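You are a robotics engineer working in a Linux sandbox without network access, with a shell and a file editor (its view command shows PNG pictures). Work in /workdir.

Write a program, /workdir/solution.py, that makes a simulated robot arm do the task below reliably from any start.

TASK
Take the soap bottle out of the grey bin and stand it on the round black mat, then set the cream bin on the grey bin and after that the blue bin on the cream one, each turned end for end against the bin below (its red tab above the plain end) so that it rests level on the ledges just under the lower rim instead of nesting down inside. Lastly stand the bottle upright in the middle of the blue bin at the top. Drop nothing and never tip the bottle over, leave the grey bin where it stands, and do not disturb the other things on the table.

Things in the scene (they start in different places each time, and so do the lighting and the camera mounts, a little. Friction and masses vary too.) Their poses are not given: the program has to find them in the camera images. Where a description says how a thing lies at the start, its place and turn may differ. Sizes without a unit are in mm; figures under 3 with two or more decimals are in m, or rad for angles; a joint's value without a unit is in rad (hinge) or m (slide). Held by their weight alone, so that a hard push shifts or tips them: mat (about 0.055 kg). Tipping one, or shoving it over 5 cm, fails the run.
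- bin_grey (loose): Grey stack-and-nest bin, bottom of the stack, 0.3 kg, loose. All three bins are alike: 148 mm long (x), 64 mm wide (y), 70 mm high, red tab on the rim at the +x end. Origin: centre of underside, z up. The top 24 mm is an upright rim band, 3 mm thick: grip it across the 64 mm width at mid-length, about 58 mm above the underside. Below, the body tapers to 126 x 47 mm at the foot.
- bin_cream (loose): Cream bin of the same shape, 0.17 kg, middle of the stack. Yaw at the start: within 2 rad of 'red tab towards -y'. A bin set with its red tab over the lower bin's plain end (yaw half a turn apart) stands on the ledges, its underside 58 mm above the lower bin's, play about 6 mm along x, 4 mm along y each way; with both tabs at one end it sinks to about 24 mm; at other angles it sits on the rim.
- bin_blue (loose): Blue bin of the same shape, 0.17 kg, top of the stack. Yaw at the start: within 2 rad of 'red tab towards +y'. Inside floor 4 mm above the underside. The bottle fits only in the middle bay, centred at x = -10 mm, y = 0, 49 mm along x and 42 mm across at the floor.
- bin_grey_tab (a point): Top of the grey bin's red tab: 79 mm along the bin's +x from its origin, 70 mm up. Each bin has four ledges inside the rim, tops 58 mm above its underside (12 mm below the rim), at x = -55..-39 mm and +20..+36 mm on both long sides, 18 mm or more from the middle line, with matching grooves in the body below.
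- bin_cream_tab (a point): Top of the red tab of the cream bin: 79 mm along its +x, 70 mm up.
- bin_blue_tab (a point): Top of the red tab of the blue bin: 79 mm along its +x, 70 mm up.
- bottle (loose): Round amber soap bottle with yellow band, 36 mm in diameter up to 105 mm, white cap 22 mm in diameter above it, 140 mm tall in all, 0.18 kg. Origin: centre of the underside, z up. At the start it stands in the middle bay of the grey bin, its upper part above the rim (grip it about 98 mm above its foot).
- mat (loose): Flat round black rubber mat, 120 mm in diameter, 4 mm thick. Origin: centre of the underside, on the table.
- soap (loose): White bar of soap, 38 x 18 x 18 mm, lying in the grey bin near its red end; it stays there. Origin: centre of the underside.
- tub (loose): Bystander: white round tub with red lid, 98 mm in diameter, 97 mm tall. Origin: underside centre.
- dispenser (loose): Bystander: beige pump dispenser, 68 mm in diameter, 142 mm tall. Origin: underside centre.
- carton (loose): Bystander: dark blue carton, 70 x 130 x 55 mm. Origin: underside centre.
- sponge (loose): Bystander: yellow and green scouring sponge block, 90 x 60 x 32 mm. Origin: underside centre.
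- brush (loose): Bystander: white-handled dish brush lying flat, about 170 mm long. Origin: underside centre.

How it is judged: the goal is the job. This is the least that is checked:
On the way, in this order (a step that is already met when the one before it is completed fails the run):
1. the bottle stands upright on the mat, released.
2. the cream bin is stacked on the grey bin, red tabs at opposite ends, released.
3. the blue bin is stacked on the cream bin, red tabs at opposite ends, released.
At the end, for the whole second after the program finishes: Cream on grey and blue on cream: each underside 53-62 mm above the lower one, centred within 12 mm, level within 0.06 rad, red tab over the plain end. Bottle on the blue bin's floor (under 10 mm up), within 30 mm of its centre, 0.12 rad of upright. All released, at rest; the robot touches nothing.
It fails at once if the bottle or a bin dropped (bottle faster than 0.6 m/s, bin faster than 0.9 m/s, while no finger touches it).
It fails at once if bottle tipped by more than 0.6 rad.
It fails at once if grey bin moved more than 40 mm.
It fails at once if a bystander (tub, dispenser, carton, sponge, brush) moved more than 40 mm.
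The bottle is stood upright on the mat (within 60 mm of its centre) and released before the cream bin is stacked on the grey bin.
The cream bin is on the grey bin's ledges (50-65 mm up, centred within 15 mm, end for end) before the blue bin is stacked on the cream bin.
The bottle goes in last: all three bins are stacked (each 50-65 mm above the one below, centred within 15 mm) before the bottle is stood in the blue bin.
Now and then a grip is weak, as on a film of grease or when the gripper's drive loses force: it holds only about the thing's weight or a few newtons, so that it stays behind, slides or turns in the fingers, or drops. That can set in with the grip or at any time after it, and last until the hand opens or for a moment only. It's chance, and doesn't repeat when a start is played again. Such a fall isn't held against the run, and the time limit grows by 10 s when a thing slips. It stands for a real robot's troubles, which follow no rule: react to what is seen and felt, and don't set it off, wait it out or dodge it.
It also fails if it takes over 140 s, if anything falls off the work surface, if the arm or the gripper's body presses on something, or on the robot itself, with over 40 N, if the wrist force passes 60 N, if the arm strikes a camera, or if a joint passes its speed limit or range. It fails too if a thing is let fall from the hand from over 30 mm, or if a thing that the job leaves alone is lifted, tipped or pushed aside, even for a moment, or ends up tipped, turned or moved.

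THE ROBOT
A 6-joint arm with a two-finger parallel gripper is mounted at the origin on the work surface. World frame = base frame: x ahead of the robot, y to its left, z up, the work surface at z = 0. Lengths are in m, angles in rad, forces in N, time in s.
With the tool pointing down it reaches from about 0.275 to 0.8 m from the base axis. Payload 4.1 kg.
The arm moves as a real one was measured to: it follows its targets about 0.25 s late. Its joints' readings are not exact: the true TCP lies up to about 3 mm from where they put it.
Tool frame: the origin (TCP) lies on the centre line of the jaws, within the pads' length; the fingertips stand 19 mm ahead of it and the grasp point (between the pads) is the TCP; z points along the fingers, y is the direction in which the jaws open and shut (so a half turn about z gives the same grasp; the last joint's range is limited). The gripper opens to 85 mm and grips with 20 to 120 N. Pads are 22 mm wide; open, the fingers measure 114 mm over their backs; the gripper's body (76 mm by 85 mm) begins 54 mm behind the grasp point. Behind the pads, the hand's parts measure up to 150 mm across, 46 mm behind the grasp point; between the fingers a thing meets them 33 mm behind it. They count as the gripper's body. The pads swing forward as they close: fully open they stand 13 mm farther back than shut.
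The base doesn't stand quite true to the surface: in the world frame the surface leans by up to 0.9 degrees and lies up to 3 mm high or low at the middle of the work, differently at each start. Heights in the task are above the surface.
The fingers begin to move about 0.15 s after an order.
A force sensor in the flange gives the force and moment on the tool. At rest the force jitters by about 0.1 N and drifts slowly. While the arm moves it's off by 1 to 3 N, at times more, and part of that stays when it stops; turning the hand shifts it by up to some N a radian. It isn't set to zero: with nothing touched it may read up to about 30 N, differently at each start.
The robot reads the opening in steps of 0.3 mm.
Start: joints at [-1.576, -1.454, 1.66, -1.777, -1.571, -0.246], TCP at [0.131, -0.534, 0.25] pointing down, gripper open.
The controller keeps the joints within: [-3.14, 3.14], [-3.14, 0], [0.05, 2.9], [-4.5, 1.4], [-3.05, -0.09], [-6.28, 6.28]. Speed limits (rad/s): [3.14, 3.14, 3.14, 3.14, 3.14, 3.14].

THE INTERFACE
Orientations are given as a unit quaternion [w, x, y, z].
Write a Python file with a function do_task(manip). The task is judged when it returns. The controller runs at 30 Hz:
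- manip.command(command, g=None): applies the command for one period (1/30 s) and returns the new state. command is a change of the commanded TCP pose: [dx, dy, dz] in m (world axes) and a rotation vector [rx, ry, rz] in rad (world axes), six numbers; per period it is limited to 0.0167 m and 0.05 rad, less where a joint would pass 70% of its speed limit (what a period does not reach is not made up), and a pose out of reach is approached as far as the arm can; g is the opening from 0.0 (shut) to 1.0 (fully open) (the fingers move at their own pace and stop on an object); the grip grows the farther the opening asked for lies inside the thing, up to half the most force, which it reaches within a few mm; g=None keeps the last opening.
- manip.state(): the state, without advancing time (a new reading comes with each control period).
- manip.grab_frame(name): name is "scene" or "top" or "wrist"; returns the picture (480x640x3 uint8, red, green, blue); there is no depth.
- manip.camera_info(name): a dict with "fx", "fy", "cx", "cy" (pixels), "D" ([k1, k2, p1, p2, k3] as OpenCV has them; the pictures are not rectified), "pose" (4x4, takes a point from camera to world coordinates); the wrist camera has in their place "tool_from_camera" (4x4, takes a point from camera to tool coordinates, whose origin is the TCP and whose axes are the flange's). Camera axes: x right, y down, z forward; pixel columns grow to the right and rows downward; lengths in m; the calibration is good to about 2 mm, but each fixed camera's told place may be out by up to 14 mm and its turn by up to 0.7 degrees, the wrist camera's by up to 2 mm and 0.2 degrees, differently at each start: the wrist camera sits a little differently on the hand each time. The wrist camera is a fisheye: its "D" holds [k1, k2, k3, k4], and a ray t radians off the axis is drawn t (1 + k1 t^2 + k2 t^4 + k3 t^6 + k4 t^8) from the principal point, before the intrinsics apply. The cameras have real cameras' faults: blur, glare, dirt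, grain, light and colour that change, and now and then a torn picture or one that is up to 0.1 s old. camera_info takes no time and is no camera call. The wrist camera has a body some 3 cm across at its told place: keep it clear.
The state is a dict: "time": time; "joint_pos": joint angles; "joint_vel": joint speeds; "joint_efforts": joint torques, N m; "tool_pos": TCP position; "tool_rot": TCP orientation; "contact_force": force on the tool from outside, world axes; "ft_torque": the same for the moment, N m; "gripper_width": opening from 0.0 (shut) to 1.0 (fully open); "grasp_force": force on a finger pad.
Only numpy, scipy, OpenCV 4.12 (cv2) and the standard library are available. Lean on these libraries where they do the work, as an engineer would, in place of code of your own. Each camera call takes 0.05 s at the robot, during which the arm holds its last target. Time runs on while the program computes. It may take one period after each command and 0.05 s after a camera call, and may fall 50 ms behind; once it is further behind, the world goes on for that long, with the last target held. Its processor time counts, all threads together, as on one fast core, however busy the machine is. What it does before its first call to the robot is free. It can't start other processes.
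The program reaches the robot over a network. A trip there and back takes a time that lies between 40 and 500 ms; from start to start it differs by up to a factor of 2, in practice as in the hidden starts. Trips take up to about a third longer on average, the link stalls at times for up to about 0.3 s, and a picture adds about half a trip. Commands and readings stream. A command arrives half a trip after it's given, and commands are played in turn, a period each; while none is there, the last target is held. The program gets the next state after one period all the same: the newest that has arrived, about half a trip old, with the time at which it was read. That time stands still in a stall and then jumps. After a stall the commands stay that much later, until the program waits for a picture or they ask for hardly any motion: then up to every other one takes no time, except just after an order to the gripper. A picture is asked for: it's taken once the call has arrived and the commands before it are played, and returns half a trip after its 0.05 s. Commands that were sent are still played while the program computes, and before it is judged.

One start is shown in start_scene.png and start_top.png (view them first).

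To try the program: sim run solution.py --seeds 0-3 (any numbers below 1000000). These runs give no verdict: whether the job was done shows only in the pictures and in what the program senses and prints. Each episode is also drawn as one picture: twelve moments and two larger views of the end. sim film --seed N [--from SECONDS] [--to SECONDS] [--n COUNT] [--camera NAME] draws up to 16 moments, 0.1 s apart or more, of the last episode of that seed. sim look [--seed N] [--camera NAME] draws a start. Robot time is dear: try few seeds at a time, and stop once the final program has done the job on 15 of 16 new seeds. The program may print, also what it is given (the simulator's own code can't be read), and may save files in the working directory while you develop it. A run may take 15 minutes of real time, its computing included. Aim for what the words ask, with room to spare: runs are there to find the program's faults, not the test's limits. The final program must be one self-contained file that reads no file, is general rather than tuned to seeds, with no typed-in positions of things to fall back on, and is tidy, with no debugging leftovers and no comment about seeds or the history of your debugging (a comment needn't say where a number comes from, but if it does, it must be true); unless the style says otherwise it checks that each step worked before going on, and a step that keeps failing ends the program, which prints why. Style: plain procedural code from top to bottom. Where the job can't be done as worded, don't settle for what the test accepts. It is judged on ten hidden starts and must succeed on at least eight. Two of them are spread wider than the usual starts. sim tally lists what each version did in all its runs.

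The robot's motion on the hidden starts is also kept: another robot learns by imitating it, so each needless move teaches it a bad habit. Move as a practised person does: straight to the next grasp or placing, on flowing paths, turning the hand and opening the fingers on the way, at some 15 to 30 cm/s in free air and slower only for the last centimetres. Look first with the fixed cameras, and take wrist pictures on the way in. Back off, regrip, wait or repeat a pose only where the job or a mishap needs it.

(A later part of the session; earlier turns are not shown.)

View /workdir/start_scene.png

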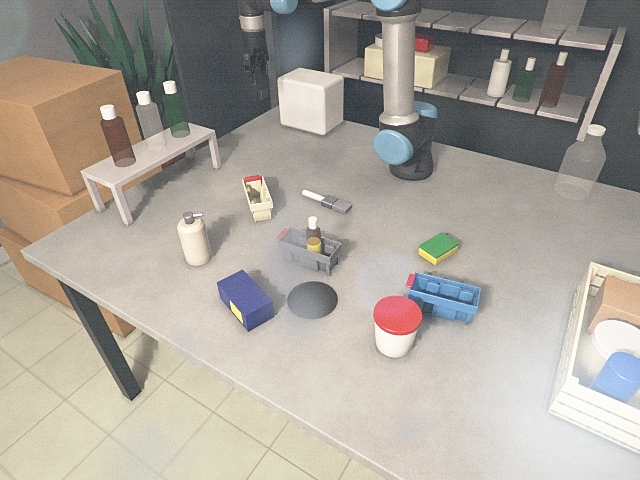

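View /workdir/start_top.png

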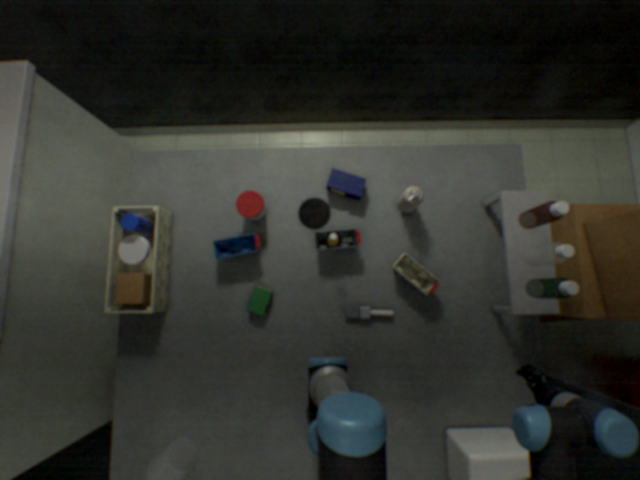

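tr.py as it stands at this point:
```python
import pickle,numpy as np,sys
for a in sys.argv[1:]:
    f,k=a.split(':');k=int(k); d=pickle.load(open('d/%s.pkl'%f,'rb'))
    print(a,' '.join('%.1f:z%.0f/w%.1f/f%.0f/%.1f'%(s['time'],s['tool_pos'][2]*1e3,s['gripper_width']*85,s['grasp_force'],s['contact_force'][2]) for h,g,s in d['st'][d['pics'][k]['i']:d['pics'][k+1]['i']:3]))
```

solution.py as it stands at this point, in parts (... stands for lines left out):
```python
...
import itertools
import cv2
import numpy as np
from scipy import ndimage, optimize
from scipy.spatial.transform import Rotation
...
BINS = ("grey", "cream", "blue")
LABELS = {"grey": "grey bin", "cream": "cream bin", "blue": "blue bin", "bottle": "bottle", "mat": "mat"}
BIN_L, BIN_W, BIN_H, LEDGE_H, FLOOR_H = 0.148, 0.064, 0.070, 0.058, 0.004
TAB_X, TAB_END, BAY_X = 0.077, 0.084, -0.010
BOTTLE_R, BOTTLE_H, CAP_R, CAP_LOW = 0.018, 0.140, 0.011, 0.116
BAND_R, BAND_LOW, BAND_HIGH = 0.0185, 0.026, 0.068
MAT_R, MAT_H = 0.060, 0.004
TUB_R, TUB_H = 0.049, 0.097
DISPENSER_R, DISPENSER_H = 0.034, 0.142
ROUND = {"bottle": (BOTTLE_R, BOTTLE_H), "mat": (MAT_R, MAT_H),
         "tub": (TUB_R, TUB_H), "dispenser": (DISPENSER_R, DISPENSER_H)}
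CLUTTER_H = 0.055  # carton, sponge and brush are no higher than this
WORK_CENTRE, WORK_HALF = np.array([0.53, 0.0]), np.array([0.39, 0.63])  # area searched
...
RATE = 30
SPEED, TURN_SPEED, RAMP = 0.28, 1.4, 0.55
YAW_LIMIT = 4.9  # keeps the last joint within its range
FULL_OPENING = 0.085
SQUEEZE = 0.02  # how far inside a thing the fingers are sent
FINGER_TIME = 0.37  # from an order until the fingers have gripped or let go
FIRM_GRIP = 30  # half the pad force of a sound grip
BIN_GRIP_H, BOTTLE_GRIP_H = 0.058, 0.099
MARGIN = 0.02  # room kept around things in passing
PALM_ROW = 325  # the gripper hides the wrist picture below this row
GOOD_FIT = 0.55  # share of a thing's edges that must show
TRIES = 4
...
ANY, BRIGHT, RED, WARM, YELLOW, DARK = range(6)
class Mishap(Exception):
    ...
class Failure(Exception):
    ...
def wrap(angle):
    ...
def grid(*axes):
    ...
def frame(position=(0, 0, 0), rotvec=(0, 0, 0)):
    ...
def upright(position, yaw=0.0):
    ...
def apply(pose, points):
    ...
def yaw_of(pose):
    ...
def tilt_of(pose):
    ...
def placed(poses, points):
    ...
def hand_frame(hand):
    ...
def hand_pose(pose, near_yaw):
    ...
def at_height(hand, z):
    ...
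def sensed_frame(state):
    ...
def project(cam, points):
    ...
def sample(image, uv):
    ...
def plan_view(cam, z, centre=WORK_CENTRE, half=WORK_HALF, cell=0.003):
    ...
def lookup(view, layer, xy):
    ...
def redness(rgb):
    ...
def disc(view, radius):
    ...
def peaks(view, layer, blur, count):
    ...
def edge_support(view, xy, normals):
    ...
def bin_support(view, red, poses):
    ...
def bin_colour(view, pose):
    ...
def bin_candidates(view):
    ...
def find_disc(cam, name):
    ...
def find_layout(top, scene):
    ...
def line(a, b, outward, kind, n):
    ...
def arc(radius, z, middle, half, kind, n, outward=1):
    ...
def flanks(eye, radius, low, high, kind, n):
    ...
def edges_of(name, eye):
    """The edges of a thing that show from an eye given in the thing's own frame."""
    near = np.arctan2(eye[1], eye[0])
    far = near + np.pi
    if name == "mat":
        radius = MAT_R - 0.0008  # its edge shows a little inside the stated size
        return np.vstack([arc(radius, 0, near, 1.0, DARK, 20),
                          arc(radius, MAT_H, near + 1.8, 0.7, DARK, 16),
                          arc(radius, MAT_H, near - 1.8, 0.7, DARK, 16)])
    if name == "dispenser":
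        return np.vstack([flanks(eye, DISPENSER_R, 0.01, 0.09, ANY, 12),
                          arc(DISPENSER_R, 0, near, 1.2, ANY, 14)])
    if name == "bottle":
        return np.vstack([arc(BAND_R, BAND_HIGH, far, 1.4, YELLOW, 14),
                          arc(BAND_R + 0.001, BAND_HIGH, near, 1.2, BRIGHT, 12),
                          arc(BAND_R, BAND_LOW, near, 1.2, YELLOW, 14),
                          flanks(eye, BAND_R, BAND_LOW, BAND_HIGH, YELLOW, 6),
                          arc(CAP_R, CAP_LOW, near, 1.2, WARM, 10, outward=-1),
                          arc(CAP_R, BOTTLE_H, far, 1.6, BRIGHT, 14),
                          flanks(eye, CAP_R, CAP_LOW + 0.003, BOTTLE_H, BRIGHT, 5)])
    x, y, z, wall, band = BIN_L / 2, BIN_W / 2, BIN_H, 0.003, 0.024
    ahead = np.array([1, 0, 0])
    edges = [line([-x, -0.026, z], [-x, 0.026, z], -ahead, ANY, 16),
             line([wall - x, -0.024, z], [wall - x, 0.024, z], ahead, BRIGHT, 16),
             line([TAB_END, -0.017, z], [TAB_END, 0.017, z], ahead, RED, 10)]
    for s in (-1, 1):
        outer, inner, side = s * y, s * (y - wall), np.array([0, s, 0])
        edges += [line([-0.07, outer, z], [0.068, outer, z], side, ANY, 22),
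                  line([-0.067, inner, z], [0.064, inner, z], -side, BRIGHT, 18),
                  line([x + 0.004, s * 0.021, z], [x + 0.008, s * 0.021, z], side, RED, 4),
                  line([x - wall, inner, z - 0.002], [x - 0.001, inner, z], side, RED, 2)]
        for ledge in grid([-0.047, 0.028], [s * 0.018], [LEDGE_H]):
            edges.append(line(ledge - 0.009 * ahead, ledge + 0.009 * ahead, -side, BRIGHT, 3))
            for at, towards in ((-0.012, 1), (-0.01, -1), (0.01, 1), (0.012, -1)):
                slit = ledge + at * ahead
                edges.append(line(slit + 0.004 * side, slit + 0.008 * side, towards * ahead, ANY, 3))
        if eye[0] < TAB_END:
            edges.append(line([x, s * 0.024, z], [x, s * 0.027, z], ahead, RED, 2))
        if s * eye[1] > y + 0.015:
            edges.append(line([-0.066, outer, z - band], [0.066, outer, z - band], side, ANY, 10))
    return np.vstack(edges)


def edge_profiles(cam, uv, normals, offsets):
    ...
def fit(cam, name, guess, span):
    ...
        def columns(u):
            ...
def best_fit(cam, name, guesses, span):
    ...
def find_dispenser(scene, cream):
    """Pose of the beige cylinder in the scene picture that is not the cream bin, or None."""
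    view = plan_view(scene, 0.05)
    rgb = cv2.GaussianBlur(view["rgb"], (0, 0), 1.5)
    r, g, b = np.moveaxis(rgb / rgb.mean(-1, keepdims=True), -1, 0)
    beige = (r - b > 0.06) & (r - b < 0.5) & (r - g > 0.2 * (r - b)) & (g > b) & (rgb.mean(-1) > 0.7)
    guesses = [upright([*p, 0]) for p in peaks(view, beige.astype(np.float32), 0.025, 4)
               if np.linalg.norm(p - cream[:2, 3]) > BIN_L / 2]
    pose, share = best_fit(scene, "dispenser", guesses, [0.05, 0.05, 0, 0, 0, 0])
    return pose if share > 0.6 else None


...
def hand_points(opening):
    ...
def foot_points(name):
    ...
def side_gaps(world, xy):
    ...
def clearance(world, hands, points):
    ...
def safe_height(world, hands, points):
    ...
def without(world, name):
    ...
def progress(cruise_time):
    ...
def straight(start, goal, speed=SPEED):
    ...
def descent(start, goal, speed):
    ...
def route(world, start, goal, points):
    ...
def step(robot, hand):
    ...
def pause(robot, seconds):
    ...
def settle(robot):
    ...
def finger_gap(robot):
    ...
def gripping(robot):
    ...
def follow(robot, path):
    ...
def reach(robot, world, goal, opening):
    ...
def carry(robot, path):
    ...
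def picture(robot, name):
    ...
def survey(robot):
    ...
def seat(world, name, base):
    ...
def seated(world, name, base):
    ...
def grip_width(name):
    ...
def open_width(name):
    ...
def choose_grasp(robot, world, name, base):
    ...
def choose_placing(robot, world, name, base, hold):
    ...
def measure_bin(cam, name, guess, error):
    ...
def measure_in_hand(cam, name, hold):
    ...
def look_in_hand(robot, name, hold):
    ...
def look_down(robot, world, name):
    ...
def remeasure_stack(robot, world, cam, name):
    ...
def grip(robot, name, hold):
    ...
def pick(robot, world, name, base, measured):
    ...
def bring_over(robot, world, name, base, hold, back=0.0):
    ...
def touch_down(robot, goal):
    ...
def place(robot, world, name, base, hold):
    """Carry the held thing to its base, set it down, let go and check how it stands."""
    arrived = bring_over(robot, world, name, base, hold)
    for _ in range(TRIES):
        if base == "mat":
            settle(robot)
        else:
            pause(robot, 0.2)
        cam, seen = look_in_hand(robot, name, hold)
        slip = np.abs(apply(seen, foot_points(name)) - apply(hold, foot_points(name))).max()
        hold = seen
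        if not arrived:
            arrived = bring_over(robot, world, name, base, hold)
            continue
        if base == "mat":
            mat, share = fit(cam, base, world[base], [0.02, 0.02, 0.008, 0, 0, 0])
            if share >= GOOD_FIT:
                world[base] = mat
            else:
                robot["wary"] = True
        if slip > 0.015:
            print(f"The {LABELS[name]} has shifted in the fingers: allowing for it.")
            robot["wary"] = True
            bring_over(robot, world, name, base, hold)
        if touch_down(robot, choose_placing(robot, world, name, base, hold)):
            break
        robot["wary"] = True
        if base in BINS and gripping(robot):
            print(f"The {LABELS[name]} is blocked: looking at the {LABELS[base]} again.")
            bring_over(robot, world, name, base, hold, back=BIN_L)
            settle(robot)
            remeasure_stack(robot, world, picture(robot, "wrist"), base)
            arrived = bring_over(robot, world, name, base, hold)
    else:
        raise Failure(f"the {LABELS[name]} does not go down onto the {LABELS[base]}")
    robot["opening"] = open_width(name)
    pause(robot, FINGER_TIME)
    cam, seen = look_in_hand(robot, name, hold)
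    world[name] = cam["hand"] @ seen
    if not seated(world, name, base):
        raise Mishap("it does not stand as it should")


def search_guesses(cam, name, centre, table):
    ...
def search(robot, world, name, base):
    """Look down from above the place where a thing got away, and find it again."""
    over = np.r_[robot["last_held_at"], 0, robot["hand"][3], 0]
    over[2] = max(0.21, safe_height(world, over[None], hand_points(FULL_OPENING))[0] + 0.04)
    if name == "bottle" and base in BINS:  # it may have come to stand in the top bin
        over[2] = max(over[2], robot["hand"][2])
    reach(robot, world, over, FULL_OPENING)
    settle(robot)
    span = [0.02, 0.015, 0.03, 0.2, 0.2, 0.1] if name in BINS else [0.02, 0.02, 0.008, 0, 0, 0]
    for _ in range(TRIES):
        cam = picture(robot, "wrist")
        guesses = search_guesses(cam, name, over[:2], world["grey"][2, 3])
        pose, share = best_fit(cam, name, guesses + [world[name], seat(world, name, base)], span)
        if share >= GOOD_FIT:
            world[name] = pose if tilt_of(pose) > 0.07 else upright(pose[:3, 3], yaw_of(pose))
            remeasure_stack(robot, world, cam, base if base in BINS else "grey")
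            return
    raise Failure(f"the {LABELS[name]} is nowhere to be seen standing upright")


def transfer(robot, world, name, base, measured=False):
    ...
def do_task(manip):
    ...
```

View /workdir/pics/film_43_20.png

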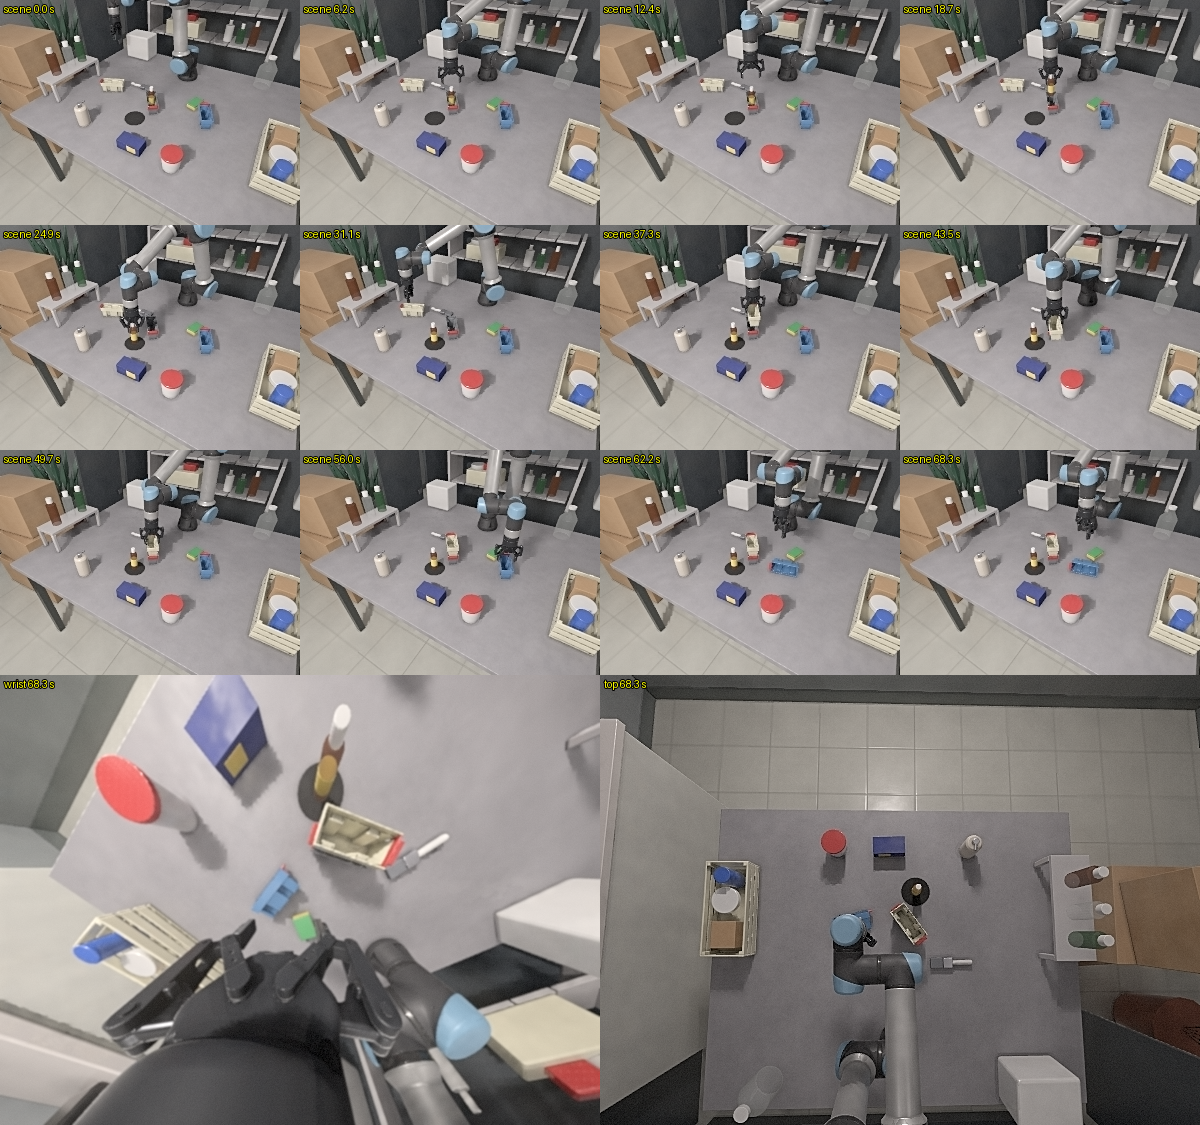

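```bash
cd /workdir; python3 tr.py i21:21 i21:22; python3 - <<'E'
s=open('solution.py').read()
def sub(a,b):
    global s
    assert s.count(a)==1,a; s=s.replace(a,b)
sub("if name in BINS else [0.02, 0.02, 0.008, 0, 0, 0]","if name in BINS else [0.02, 0.02, 0, 0, 0, 0]")
sub("""span)
        if share >= GOOD_FIT:
            world[name] = pose if""","""span)
        if share >= GOOD_FIT + 0.1:
            world[name] = pose if""")
sub("reach(robot, world, over, FULL_OPENING)",'reach(robot, world, over, open_width("grey"))')
open('solution.py','w').write(s)
E
awk 'length>100{print FILENAME":"FNR": "length}' solution.py; wc -l solution.py; sed -n 1,50p solution.py; sed -n '/keeping clear/,/def measure_in_hand/p' solution.py
```

```text
i21:21 68.7:z56/w63.7/f8/0.4 68.8:z56/w63.7/f8/0.4 68.8:z56/w63.7/f8/0.2 69.0:z56/w63.7/f8/0.3 69.1:z56/w63.7/f8/0.2 69.2:z56/w63.7/f8/0.4 69.3:z56/w70.4/f0/-0.3
i21:22 70.2:z56/w63.7/f8/0.1 70.3:z56/w63.7/f8/0.1 70.4:z56/w63.7/f8/0.1 70.5:z56/w63.7/f8/-0.1 70.6:z56/w63.7/f8/-0.0 70.7:z56/w63.7/f8/-0.0 70.8:z56/w67.2/f0/-0.4
solution.py:16: 105
solution.py:265: 101
solution.py:328: 101
solution.py:398: 101
solution.py:427: 102
solution.py:642: 101
solution.py:784: 105
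920 solution.py
"""Stack three bins end for end and move the soap bottle from the lowest to the top one.

The fixed cameras give the layout. Every grasp and placing is then measured by fitting the
thing's edges to a wrist picture. Poses of things are 4x4 matrices; a pose of the hand is
[x, y, z, yaw, pitch], the fingers pointing straight down at pitch 0. Units: m, rad, s, N.
"""
import itertools

import cv2
import numpy as np
from scipy import ndimage, optimize
from scipy.spatial.transform import Rotation

# The things.
BINS = ("grey", "cream", "blue")
LABELS = {"grey": "grey bin", "cream": "cream bin", "blue": "blue bin", "bottle": "bottle", "mat": "mat"}
BIN_L, BIN_W, BIN_H, LEDGE_H, FLOOR_H = 0.148, 0.064, 0.070, 0.058, 0.004
TAB_X, TAB_END, BAY_X = 0.077, 0.084, -0.010
BOTTLE_R, BOTTLE_H, CAP_R, CAP_LOW = 0.018, 0.140, 0.011, 0.116
BAND_R, BAND_LOW, BAND_HIGH = 0.0185, 0.026, 0.068
MAT_R, MAT_H = 0.060, 0.004
TUB_R, TUB_H = 0.049, 0.097
DISPENSER_R, DISPENSER_H = 0.034, 0.142
ROUND = {"bottle": (BOTTLE_R, BOTTLE_H), "mat": (MAT_R, MAT_H),
         "tub": (TUB_R, TUB_H), "dispenser": (DISPENSER_R, DISPENSER_H)}
CLUTTER_H = 0.055  # carton, sponge and brush are no higher than this
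WORK_CENTRE, WORK_HALF = np.array([0.53, 0.0]), np.array([0.39, 0.63])  # area searched

# The robot.
RATE = 30
SPEED, TURN_SPEED, RAMP = 0.28, 1.4, 0.55
YAW_LIMIT = 4.9  # keeps the last joint within its range
FULL_OPENING = 0.085
SQUEEZE = 0.02  # how far inside a thing the fingers are sent
FINGER_TIME = 0.37  # from an order until the fingers have gripped or let go
FIRM_GRIP = 30  # half the pad force of a sound grip
BIN_GRIP_H, BOTTLE_GRIP_H = 0.058, 0.099
MARGIN = 0.02  # room kept around things in passing
PALM_ROW = 325  # the gripper hides the wrist picture below this row
GOOD_FIT = 0.55  # share of a thing's edges that must show
TRIES = 4

# Kinds of edge, by what falls off towards the outside.
ANY, BRIGHT, RED, WARM, YELLOW, DARK = range(6)


class Mishap(Exception):
    """A step went wrong in a way that another try may mend."""


# ---------------------------------------------------------------- keeping clear

def hand_points(opening):
    """The outermost low points of fingers, knuckles, body and camera, in the hand's frame."""
    sides = np.array([-1, 1])
    knuckle = opening / 2 + 0.0325
    return np.vstack([grid([-0.011, 0.011], sides * opening / 2, [-0.019]),
                      grid([-0.011, 0.011], sides * (opening / 2 + 0.0145), [-0.019]),
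                      grid([-0.016, 0, 0.016], sides * knuckle, [0.030]),
                      grid([-0.016, 0.016], sides * max(knuckle, 0.066), [0.055]),
                      grid([-0.038, 0, 0.038], [-0.043, -0.02, 0, 0.02, 0.043], [0.054]),
                      grid([0.06, 0.1], [0, 0.04], [0.105])])


def foot_points(name):
    """A carried thing's outline at the level of its underside."""
    if name == "bottle":
        return arc(BOTTLE_R, 0, 0, np.pi, ANY, 9)[:, :3]
    return grid(np.linspace(-BIN_L / 2, TAB_END, 8), [-BIN_W / 2, 0, BIN_W / 2], [0])


def side_gaps(world, xy):
    """For each thing, the level distance of the points from its outline and the height of its top."""
    for name, pose in world.items():
        local = (xy - pose[:2, 3]) @ pose[:2, :2]
        if name in BINS:
            beyond = np.maximum(local - [TAB_END, BIN_W / 2], [-BIN_L / 2, -BIN_W / 2] - local)
            gap = np.linalg.norm(np.maximum(beyond, 0), axis=-1) + np.minimum(beyond.max(-1), 0)
            yield gap, pose[2, 3] + BIN_H
        else:
            radius, height = ROUND[name]
            yield np.linalg.norm(local, axis=-1) - radius, pose[2, 3] + height


def clearance(world, hands, points):
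    """Room between the hand and the nearest thing, for each hand pose."""
    xy, z = placed(hands[:, [0, 1, 3]], points), hands[:, 2:3] + points[:, 2]
    return np.min([np.maximum(gap, z - top).min(1) for gap, top in side_gaps(world, xy)], axis=0)


def safe_height(world, hands, points):
    """For each hand pose, the least height at which it passes over everything near it."""
    xy = placed(hands[:, [0, 1, 3]], points)
    return np.max([np.where(gap < MARGIN, top + MARGIN - points[:, 2], 0).max(1)
                   for gap, top in side_gaps(world, xy)], axis=0)


def without(world, name):
    return {other: pose for other, pose in world.items() if other != name}


# ---------------------------------------------------------------- moving

def progress(cruise_time):
    """Share of a move done after each period, easing in and out of its top speed."""
    ramp = min(RAMP, max(0.2, np.sqrt(cruise_time * RAMP)))
    speed = np.convolve(np.ones(int(np.ceil(max(cruise_time, ramp / 2) * RATE))),
                        np.hanning(int(ramp * RATE) + 2)[1:-1])
    return np.cumsum(speed) / speed.sum()


def straight(start, goal, speed=SPEED):
    change = goal - start
    swing = wrap(np.arctan2(goal[1], goal[0]) - np.arctan2(start[1], start[0]))
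    turn = max(np.hypot(*change[3:]), 0.75 * abs(change[3] - swing))
    cruise_time = max(np.linalg.norm(change[:3]) / speed, turn / TURN_SPEED)
    return start + progress(cruise_time)[:, None] * change


def descent(start, goal, speed):
    """Down to the goal, with the sideways correction done in the first part of the way."""
    aside = straight(start, at_height(goal, start[2]), speed)
    down = straight(aside[-1], goal, speed)
    path = np.pad(aside, ((0, max(len(down) - 7, 0)), (0, 0)), "edge")
    path[-len(down):, 2] = down[:, 2]
    return path


def route(world, start, goal, points):
    """A straight path if that is clear, else one arc: up, across and down, overlapping in time."""
    across = straight(start, goal)
    xy = placed(np.vstack([start, across])[:, [0, 1, 3]], points)
    gone, to_go = (np.linalg.norm(xy[1:] - end, axis=-1).max(1) for end in (xy[0], xy[-1]))
    away = np.minimum(gone, to_go)
    floor = np.minimum(CLUTTER_H + MARGIN, 2 * away) - points[:, 2].min()
    floor = np.where(away > 0.0005, np.maximum(floor, safe_height(world, across, points)), 0)
    if np.all(across[:, 2] > floor - 0.001):
        return across
    top = max(floor.max() + 0.005, start[2], goal[2])
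    heights, delays = [], []
    for z, needed in ((start[2], floor), (goal[2], floor[::-1])):
        rise = np.r_[z, z + (top - z) * progress((top - z) / (0.8 * SPEED))]
        heights.append(np.pad(rise, (0, len(across) + 6 * RATE), "edge"))
        delays.append(next(d for d in range(len(rise))
                           if np.all(heights[-1][d:d + len(across)] > needed - 0.001)))
    path = np.pad(np.vstack([start, across]), (delays, (0, 0)), "edge")
    shortfall = max(np.argmax(h >= top - 1e-6) for h in heights) + 1 - len(path)
    path = np.pad(path, ((0, max(shortfall, 0)), (0, 0)), "edge")
    path[:, 2] = heights[0][:len(path)] + heights[1][:len(path)][::-1] - top
    return path


def step(robot, hand):
    """Command the hand pose for one period and return the newest state."""
    turn = hand_frame(hand)[:3, :3] @ hand_frame(robot["hand"])[:3, :3].T
    command = np.r_[hand[:3] - robot["hand"][:3], Rotation.from_matrix(turn).as_rotvec()]
    robot["hand"] = np.array(hand)
    return robot["manip"].command(command, robot["opening"] / FULL_OPENING)


def pause(robot, seconds):
    for _ in range(round(seconds * RATE)):
        step(robot, robot["hand"])


def settle(robot):
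    """Let the lagging arm arrive, so that a picture and the pose read with it belong together."""
    marks = grid([-0.07, 0.07], [0], [0])
    wanted = apply(hand_frame(robot["hand"]), marks)
    for _ in range(2 * RATE):
        pose = sensed_frame(step(robot, robot["hand"]))
        if np.linalg.norm(apply(pose, marks) - wanted, axis=1).max() < 0.003:
            return
    robot["hand"] = hand_pose(pose, robot["hand"][3])  # the arm stopped short of its target


def finger_gap(robot):
    return robot["manip"].state()["gripper_width"] * FULL_OPENING


def gripping(robot):
    """Whether something keeps the fingers from closing as far as they were sent."""
    return finger_gap(robot) > robot["opening"] + 0.002


def follow(robot, path):
    for hand in path:
        step(robot, hand)


def reach(robot, world, goal, opening):
    """Move the empty hand, setting the fingers on the way once they are clear of the last thing."""
    path = route(world, robot["hand"], goal, hand_points(max(opening, robot["opening"])))
    travelled = np.linalg.norm(path[:, :2] - path[0, :2], axis=1)
    clear = np.argmax(travelled >= min(0.02, travelled[-1] / 2))
    follow(robot, path[:clear])
    robot["opening"] = opening
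    follow(robot, path[clear:])


def carry(robot, path):
    """Follow a path with a thing in the hand. If it slips, ease to a stop and return False."""
    gap = finger_gap(robot)
    for i, hand in enumerate(path):
        robot["last_held_at"] = step(robot, hand)["tool_pos"][:2]
        if finger_gap(robot) < gap - 0.004:
            at = i + np.cumsum(np.linspace(1, 0, 8))
            follow(robot, np.column_stack([np.interp(at, np.arange(len(path)), c) for c in path.T]))
            return False
    robot["last_held_at"] = path[-1, :2]
    return True


def picture(robot, name):
    """A camera's picture together with its calibration and its pose at the time."""
    manip = robot["manip"]
    cam = dict(manip.camera_info(name), image=manip.grab_frame(name))
    cam["smooth"] = cv2.GaussianBlur(cam["image"].astype(np.float32), (0, 0), 0.6)
    if name == "wrist":
        cam["hand"] = sensed_frame(manip.state())
        mount = frame([0, robot["camera_shift"], 0], [np.pi, 0, 0])
        cam["pose"] = cam["hand"] @ mount @ cam["tool_from_camera"]
    return cam


# ---------------------------------------------------------------- the steps of the job

def survey(robot):
    """Rough poses of everything that matters, from the two fixed cameras."""
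    for _ in range(TRIES):
        top, scene = picture(robot, "top"), picture(robot, "scene")
        found = find_layout(top, scene)
        if found:
            world, shift = found
            dispenser = find_dispenser(scene, frame(shift) @ world["cream"])
            if dispenser is not None:
                world["dispenser"] = frame(-shift) @ dispenser
            world["bottle"] = seat(world, "bottle", "grey")
            return world
    raise Failure("the fixed cameras do not show the bins, the mat and the tub")


def seat(world, name, base):
    """The pose in which a thing belongs on its base."""
    if base == "mat":
        return world[base] @ frame([0, 0, MAT_H])
    if name == "bottle":
        return world[base] @ frame([BAY_X, 0, FLOOR_H])
    return world[base] @ upright([0, 0, LEDGE_H], np.pi)


def seated(world, name, base):
    error = np.linalg.inv(seat(world, name, base)) @ world[name]
    near = np.hypot(*error[:2, 3]) < (0.03 if base == "mat" else 0.01)
    if name == "bottle":
        return near and abs(error[2, 3]) < 0.012 and tilt_of(error) < 0.08
    return near and abs(error[2, 3]) < 0.005 and tilt_of(error) < 0.06 and abs(yaw_of(error)) < 0.15


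def grip_width(name):
    return 2 * BOTTLE_R if name == "bottle" else BIN_W


def open_width(name):
    return grip_width(name) + (0.018 if name == "bottle" else 0.013)


def choose_grasp(robot, world, name, base):
    """The hand pose on a thing that leaves room for the fingers and needs the least turning."""
    pose, now = world[name], robot["hand"][3]
    if name == "bottle":
        # Square to the grey bin, the wrist camera measures that bin best.
        turns = np.array([0, np.pi]) if base == "mat" else np.arange(0, 2 * np.pi, np.pi / 12)
        yaws = now + wrap(yaw_of(world["grey"]) + turns - now)
        hands = grid(*apply(pose, [0, 0, BOTTLE_GRIP_H])[:, None], yaws, [0])
        cost = np.abs(yaws - now) + np.abs(wrap(2 * turns)) / 4
    else:
        options = grid(np.linspace(-0.04, 0.04, 17), [0], [0, 0.003, 0.006], [0, np.pi])
        yaws = now + wrap(yaw_of(pose) + options[:, 3] - now)
        hands = np.column_stack([apply(pose, options[:, :3] + [0, 0, BIN_GRIP_H]), yaws, 0 * yaws])
        cost = np.abs(yaws - now) + 10 * np.abs(options[:, 0]) + 20 * options[:, 2]
        cost += 10 * (np.abs(yaws) > YAW_LIMIT)
    room = clearance(without(world, name), hands, hand_points(open_width(name)))
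    return hands[np.argmin(cost + 300 * np.maximum(0.009 - room, 0))]


def choose_placing(robot, world, name, base, hold):
    """The hand pose that puts the held thing on its seat, turning as little as there is room for."""
    target, now = seat(world, name, base), robot["hand"][3]
    if name in BINS:
        yaws = [yaw_of(target)]
    elif base in BINS:
        # The jaws centre the bottle, so they go across the bin, where the bay is tight.
        yaws = yaw_of(target) + np.array([0, np.pi])
    else:
        yaws = now + np.arange(0, 2 * np.pi, np.pi / 12)
    hands = np.array([hand_pose(upright(target[:3, 3], yaw) @ np.linalg.inv(hold), now)
                      for yaw in yaws])
    room = clearance(without(world, name), hands, hand_points(open_width(name)))
    return hands[np.argmin(np.abs(hands[:, 3] - now) + 300 * np.maximum(0.012 - room, 0))]


def measure_bin(cam, name, guess, error):
    """A bin's pose from above, given a guess that may be out by the error."""
    if tilt_of(guess) > 0.05:
        return fit(cam, name, guess, [0.012, 0.012, 0.014, 0.1, 0.1, 0.1])
    x, y, z = guess[:3, 3]
    view = plan_view(cam, z + BIN_H, guess[:2, 3], np.array([0.16, 0.16]), 0.002)
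    steps = np.arange(-error, error + 0.001, 0.003)
    poses = [x, y, yaw_of(guess)] + grid(steps, steps, np.linspace(-0.12, 0.12, 5))
    x, y, yaw = poses[bin_support(view, redness(view["rgb"]), poses).argmax()]
    return fit(cam, name, upright([x, y, z], yaw), [0.01, 0.007, 0.014, 0, 0, 0.07])


def measure_in_hand(cam, name, hold):
```

```bash
cd /workdir; python3 - <<'E'
s=open('solution.py').read()
def sub(a,b):
    global s
    assert s.count(a)==1,a; s=s.replace(a,b)
sub('"blue": "blue bin", "bottle"','"blue": "blue bin",\n          "bottle"')
sub("edges.append(line(slit + 0.004 * side, slit + 0.008 * side, towards * ahead, ANY, 3))","edges += [line(slit + 0.004 * side, slit + 0.008 * side, towards * ahead, ANY, 3)]")
sub(" & (g > b) & (rgb.mean(-1) > 0.7)"," & (g > b)\n    beige &= rgb.mean(-1) > 0.7")
sub("the level distance of the points from its outline and the height of its top","the points' level distance from its outline, and the height of its top")
sub("measure_bin(cam, name, guess, error):","measure_bin(cam, name, guess, error):")
sub("""            follow(robot, np.column_stack([np.interp(at, np.arange(len(path)), c) for c in path.T]))""","""            follow(robot, np.column_stack([np.interp(at, range(len(path)), c) for c in path.T]))""")
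open('solution.py','w').write(s)
E
awk 'length>100{print FNR": "$0}' solution.py
```

```text
266:         layout[name] = upright(np.r_[a[1], 0] + half if a[0] > 0.5 * b[0] else np.r_[b[1], 0] - half)
644:     """The hand pose that puts the held thing on its seat, turning as little as there is room for."""
786:     """Lower the held thing until it is felt to land. If it is blocked or lost, rise and return False."""
```

```bash
cd /workdir; python3 - <<'E'
s=open('solution.py').read()
def sub(a,b):
    global s
    assert s.count(a)==1,a; s=s.replace(a,b)
sub("        layout[name] = upright(np.r_[a[1], 0] + half if a[0] > 0.5 * b[0] else np.r_[b[1], 0] - half)","        centre = a[1] + half[:2] if a[0] > 0.5 * b[0] else b[1] - half[:2]\n        layout[name] = upright([*centre, 0])")
sub("on its seat, turning as little as there is room for","on its seat with room and the least turning")
sub("If it is blocked or lost, rise and return False","If blocked or lost, rise and return False")
open('solution.py','w').write(s)
E
sim run solution.py --seeds 100-107 | grep -v printed; sim run solution.py --seeds 108-115 | grep -v printed; sim tally
```

```text
seed 100: ran (55.68 s, 2.16 s of it while the program computed)
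  peaks (forces smoothed over 0.04 s; joint_speed as a share of its limit): {'wrist_N': 29.43, 'joint_speed': 0.56}
    Done: the bins are stacked and the bottle stands in the blue one.
seed 101: ran (54.78 s, 2.15 s of it while the program computed)
  peaks (forces smoothed over 0.04 s; joint_speed as a share of its limit): {'wrist_N': 29.43, 'joint_speed': 0.35}
    The grip on the bottle is weak: gripping again.
    Done: the bins are stacked and the bottle stands in the blue one.
seed 102: ran (62.36 s, 2.06 s of it while the program computed)
  peaks (forces smoothed over 0.04 s; joint_speed as a share of its limit): {'wrist_N': 30.29, 'joint_speed': 0.54}
    Done: the bins are stacked and the bottle stands in the blue one.
seed 103: ran (54.16 s, 2.25 s of it while the program computed)
  peaks (forces smoothed over 0.04 s; joint_speed as a share of its limit): {'wrist_N': 27.74, 'joint_speed': 0.59}
    The grip on the blue bin is weak: gripping again.
    Done: the bins are stacked and the bottle stands in the blue one.
seed 104: ran (52.01 s, 1.97 s of it while the program computed)
  peaks (forces smoothed over 0.04 s; joint_speed as a share of its limit): {'wrist_N': 22.79, 'joint_speed': 0.34}
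    The grip on the bottle is weak: gripping again.
    Done: the bins are stacked and the bottle stands in the blue one.
seed 105: ran (53.73 s, 2.19 s of it while the program computed)
  peaks (forces smoothed over 0.04 s; joint_speed as a share of its limit): {'wrist_N': 24.43, 'joint_speed': 0.53}
    The grip on the cream bin is weak: gripping again.
    Done: the bins are stacked and the bottle stands in the blue one.
seed 106: ran (57.99 s, 2.01 s of it while the program computed)
  peaks (forces smoothed over 0.04 s; joint_speed as a share of its limit): {'wrist_N': 34.88, 'joint_speed': 0.56}
    The grip on the bottle is weak: gripping again.
    Done: the bins are stacked and the bottle stands in the blue one.
seed 107: ran (54.72 s, 2.02 s of it while the program computed)
  peaks (forces smoothed over 0.04 s; joint_speed as a share of its limit): {'wrist_N': 25.39, 'joint_speed': 0.53}
    Done: the bins are stacked and the bottle stands in the blue one.
seed 100 drawn, picture: /workdir/pics/film_51_100.png
seed 101 drawn, picture: /workdir/pics/film_51_101.png
seed 102 drawn, picture: /workdir/pics/film_51_102.png
seed 103 drawn, picture: /workdir/pics/film_51_103.png
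seed 104 drawn, picture: /workdir/pics/film_51_104.png
seed 105 drawn, picture: /workdir/pics/film_51_105.png
seed 106 drawn, picture: /workdir/pics/film_51_106.png
seed 107 drawn, picture: /workdir/pics/film_51_107.png
8 run
seed 108: ran (56.76 s, 2.12 s of it while the program computed)
  peaks (forces smoothed over 0.04 s; joint_speed as a share of its limit): {'wrist_N': 27.47, 'joint_speed': 0.59}
    Done: the bins are stacked and the bottle stands in the blue one.
seed 109: ran (53.46 s, 2.23 s of it while the program computed)
  peaks (forces smoothed over 0.04 s; joint_speed as a share of its limit): {'wrist_N': 20.99, 'joint_speed': 0.56}
    The grip on the blue bin is weak: gripping again.
    Done: the bins are stacked and the bottle stands in the blue one.
seed 110: ran (54.24 s, 2.08 s of it while the program computed)
  peaks (forces smoothed over 0.04 s; joint_speed as a share of its limit): {'wrist_N': 22.22, 'joint_speed': 0.57}
    The grip on the bottle is weak: gripping again.
    Done: the bins are stacked and the bottle stands in the blue one.
seed 111: ran (50.48 s, 1.97 s of it while the program computed)
  peaks (forces smoothed over 0.04 s; joint_speed as a share of its limit): {'wrist_N': 28.94, 'joint_speed': 0.53}
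    Done: the bins are stacked and the bottle stands in the blue one.
seed 112: ran (60.57 s, 3.5 s of it while the program computed)
  peaks (forces smoothed over 0.04 s; joint_speed as a share of its limit): {'wrist_N': 44.94, 'joint_speed': 0.59}
    Done: the bins are stacked and the bottle stands in the blue one.
seed 113: ran (51.18 s, 2.05 s of it while the program computed)
  peaks (forces smoothed over 0.04 s; joint_speed as a share of its limit): {'wrist_N': 23.32, 'joint_speed': 0.55}
    Done: the bins are stacked and the bottle stands in the blue one.
seed 114: ran (51.87 s, 2.02 s of it while the program computed)
  peaks (forces smoothed over 0.04 s; joint_speed as a share of its limit): {'wrist_N': 27.93, 'joint_speed': 0.55}
    Done: the bins are stacked and the bottle stands in the blue one.
seed 115: ran (50.83 s, 1.98 s of it while the program computed)
  peaks (forces smoothed over 0.04 s; joint_speed as a share of its limit): {'wrist_N': 22.24, 'joint_speed': 0.56}
    Done: the bins are stacked and the bottle stands in the blue one.
seed 108 drawn, picture: /workdir/pics/film_59_108.png
seed 109 drawn, picture: /workdir/pics/film_59_109.png
seed 110 drawn, picture: /workdir/pics/film_59_110.png
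seed 111 drawn, picture: /workdir/pics/film_59_111.png
seed 112 drawn, picture: /workdir/pics/film_59_112.png
seed 113 drawn, picture: /workdir/pics/film_59_113.png
seed 114 drawn, picture: /workdir/pics/film_59_114.png
seed 115 drawn, picture: /workdir/pics/film_59_115.png
8 run
version 1, probe.py: 2 runs, on seeds 0-1; peak wrist force 0 N, highest fall 0 mm, largest shift of a thing to be left alone 0 mm
version 2, probe.py: 18 runs, on seeds 2-19; peak wrist force 0 N, highest fall 0 mm, largest shift of a thing to be left alone 0 mm
version 3, probe.py: 3 runs, on seeds 0-2; peak wrist force 1 N, highest fall 0 mm, largest shift of a thing to be left alone 0 mm
version 4, probe.py: 1 runs, on seeds 2; peak wrist force 33 N, highest fall 0 mm, largest shift of a thing to be left alone 1 mm
version 5, trial.py: 4 runs, on seeds 0-3; peak wrist force 63 N, highest fall 0 mm, largest shift of a thing to be left alone 1 mm
version 6, trial.py: 4 runs, on seeds 8-11; peak wrist force 28 N, highest fall 0 mm, largest shift of a thing to be left alone 0 mm
version 7, trial.py: 8 runs, on seeds 12-19; peak wrist force 31 N, highest fall 0 mm, largest shift of a thing to be left alone 0 mm
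version 8, inject.py: 3 runs, on seeds 20-22; peak wrist force 36 N, highest fall 131 mm, largest shift of a thing to be left alone 0 mm
version 9, solution.py as it stands: 16 runs, on seeds 100-115; peak wrist force 45 N, highest fall 0 mm, largest shift of a thing to be left alone 0 mm
```

```bash
cd /workdir; python3 -c "
import cv2,glob,numpy as np
T=[]
for s in range(100,116):
    im=cv2.imread(glob.glob('pics/film_5[19]_%d.png'%s)[0])
    t=np.hstack([cv2.resize(im[500:620,985:1095],(275,300),interpolation=cv2.INTER_CUBIC),cv2.resize(im[830:980,235:345],(220,300),interpolation=cv2.INTER_CUBIC)]); cv2.putText(t,str(s),(4,20),0,.7,(0,255,255),2); T.append(t)
cv2.imwrite('v.png',np.vstack([np.hstack(T[i:i+4]) for i in range(0,16,4)]))"
```

View /workdir/v.png

View /workdir/pics/film_59_112.png

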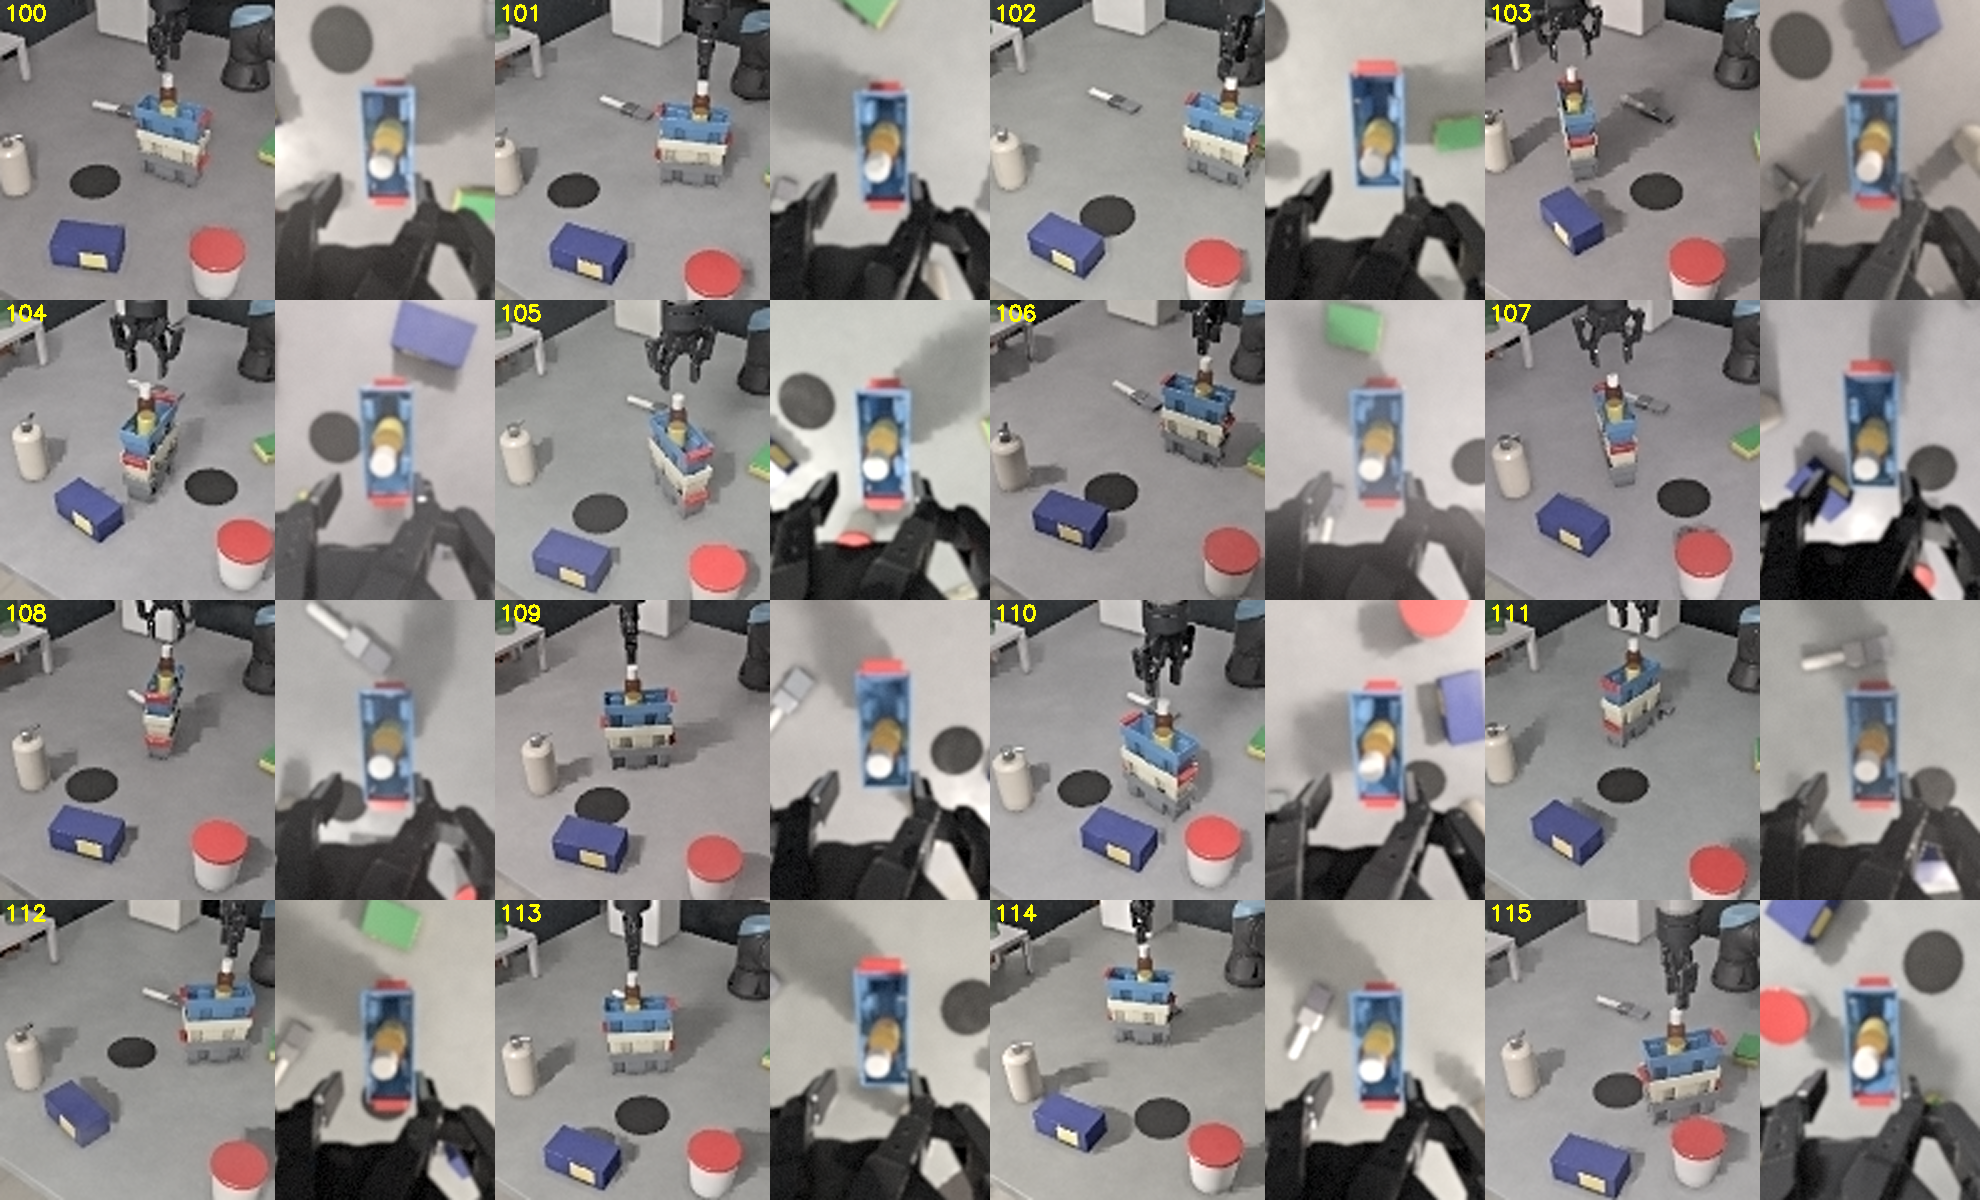

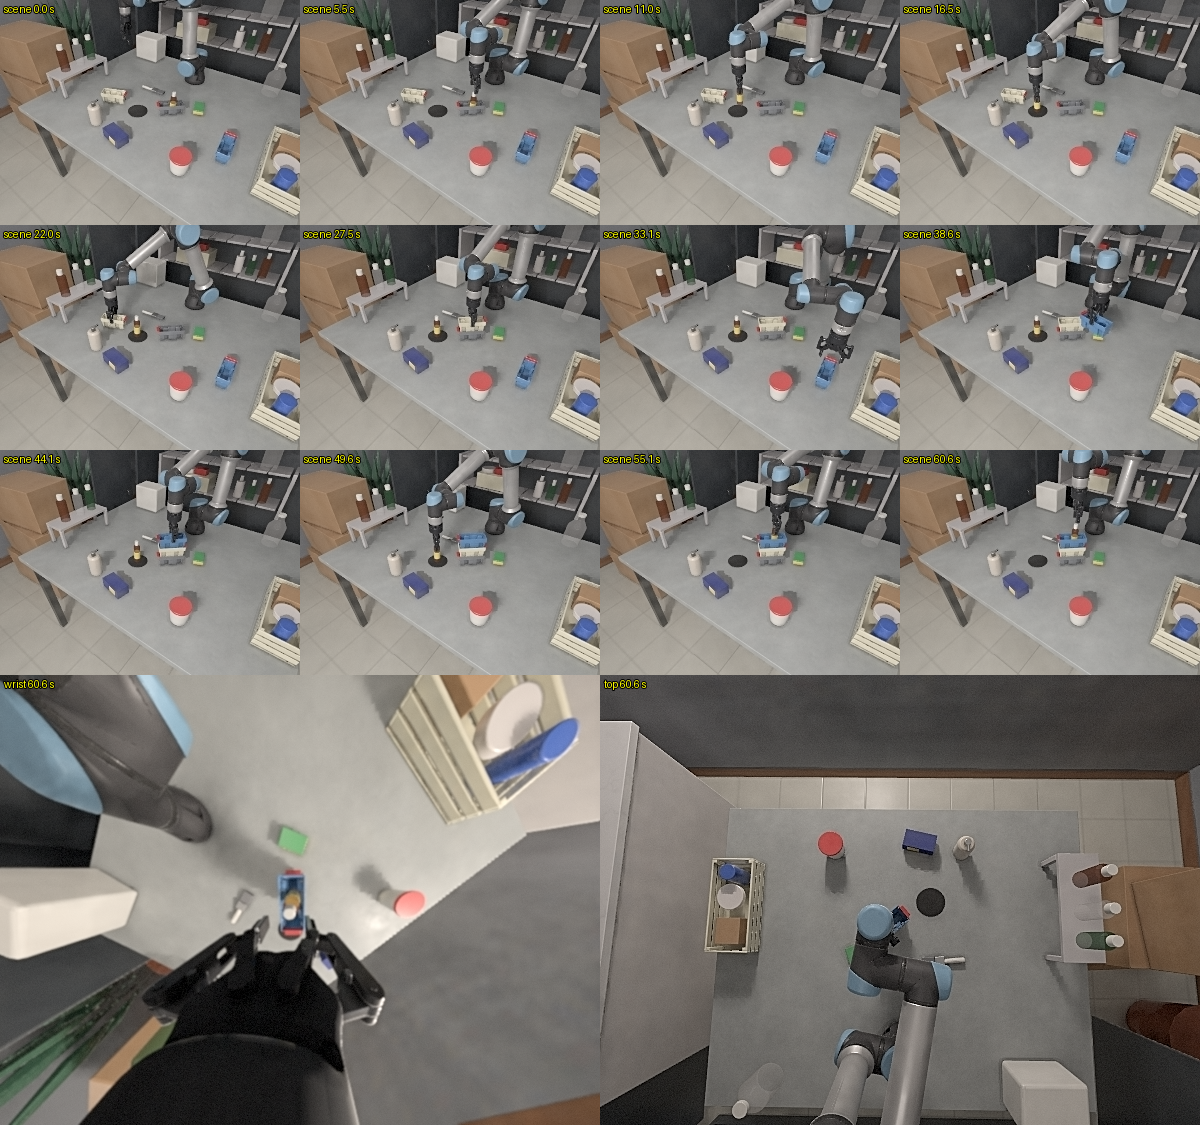

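```bash
cd /workdir; sim film --seed 112 --from 8 --to 17 --n 12 --camera wrist; cp $(ls -t pics/*.png | head -1) v.png; grep -nE "seed|pickle|open\(|TODO" solution.py
```

View /workdir/v.png

```text
picture: /workdir/pics/part_0_112.png
383:            mutation=(0.3, 0.7), recombination=0.9, seed=0, x0=np.zeros(len(axes)),
```

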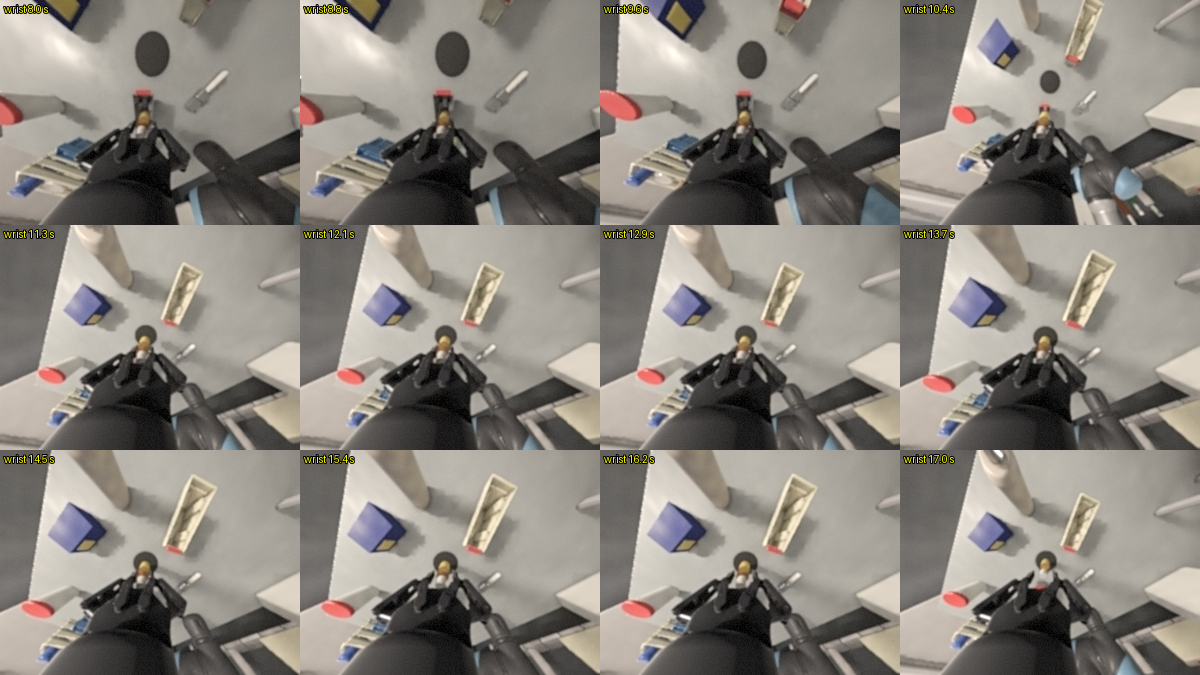

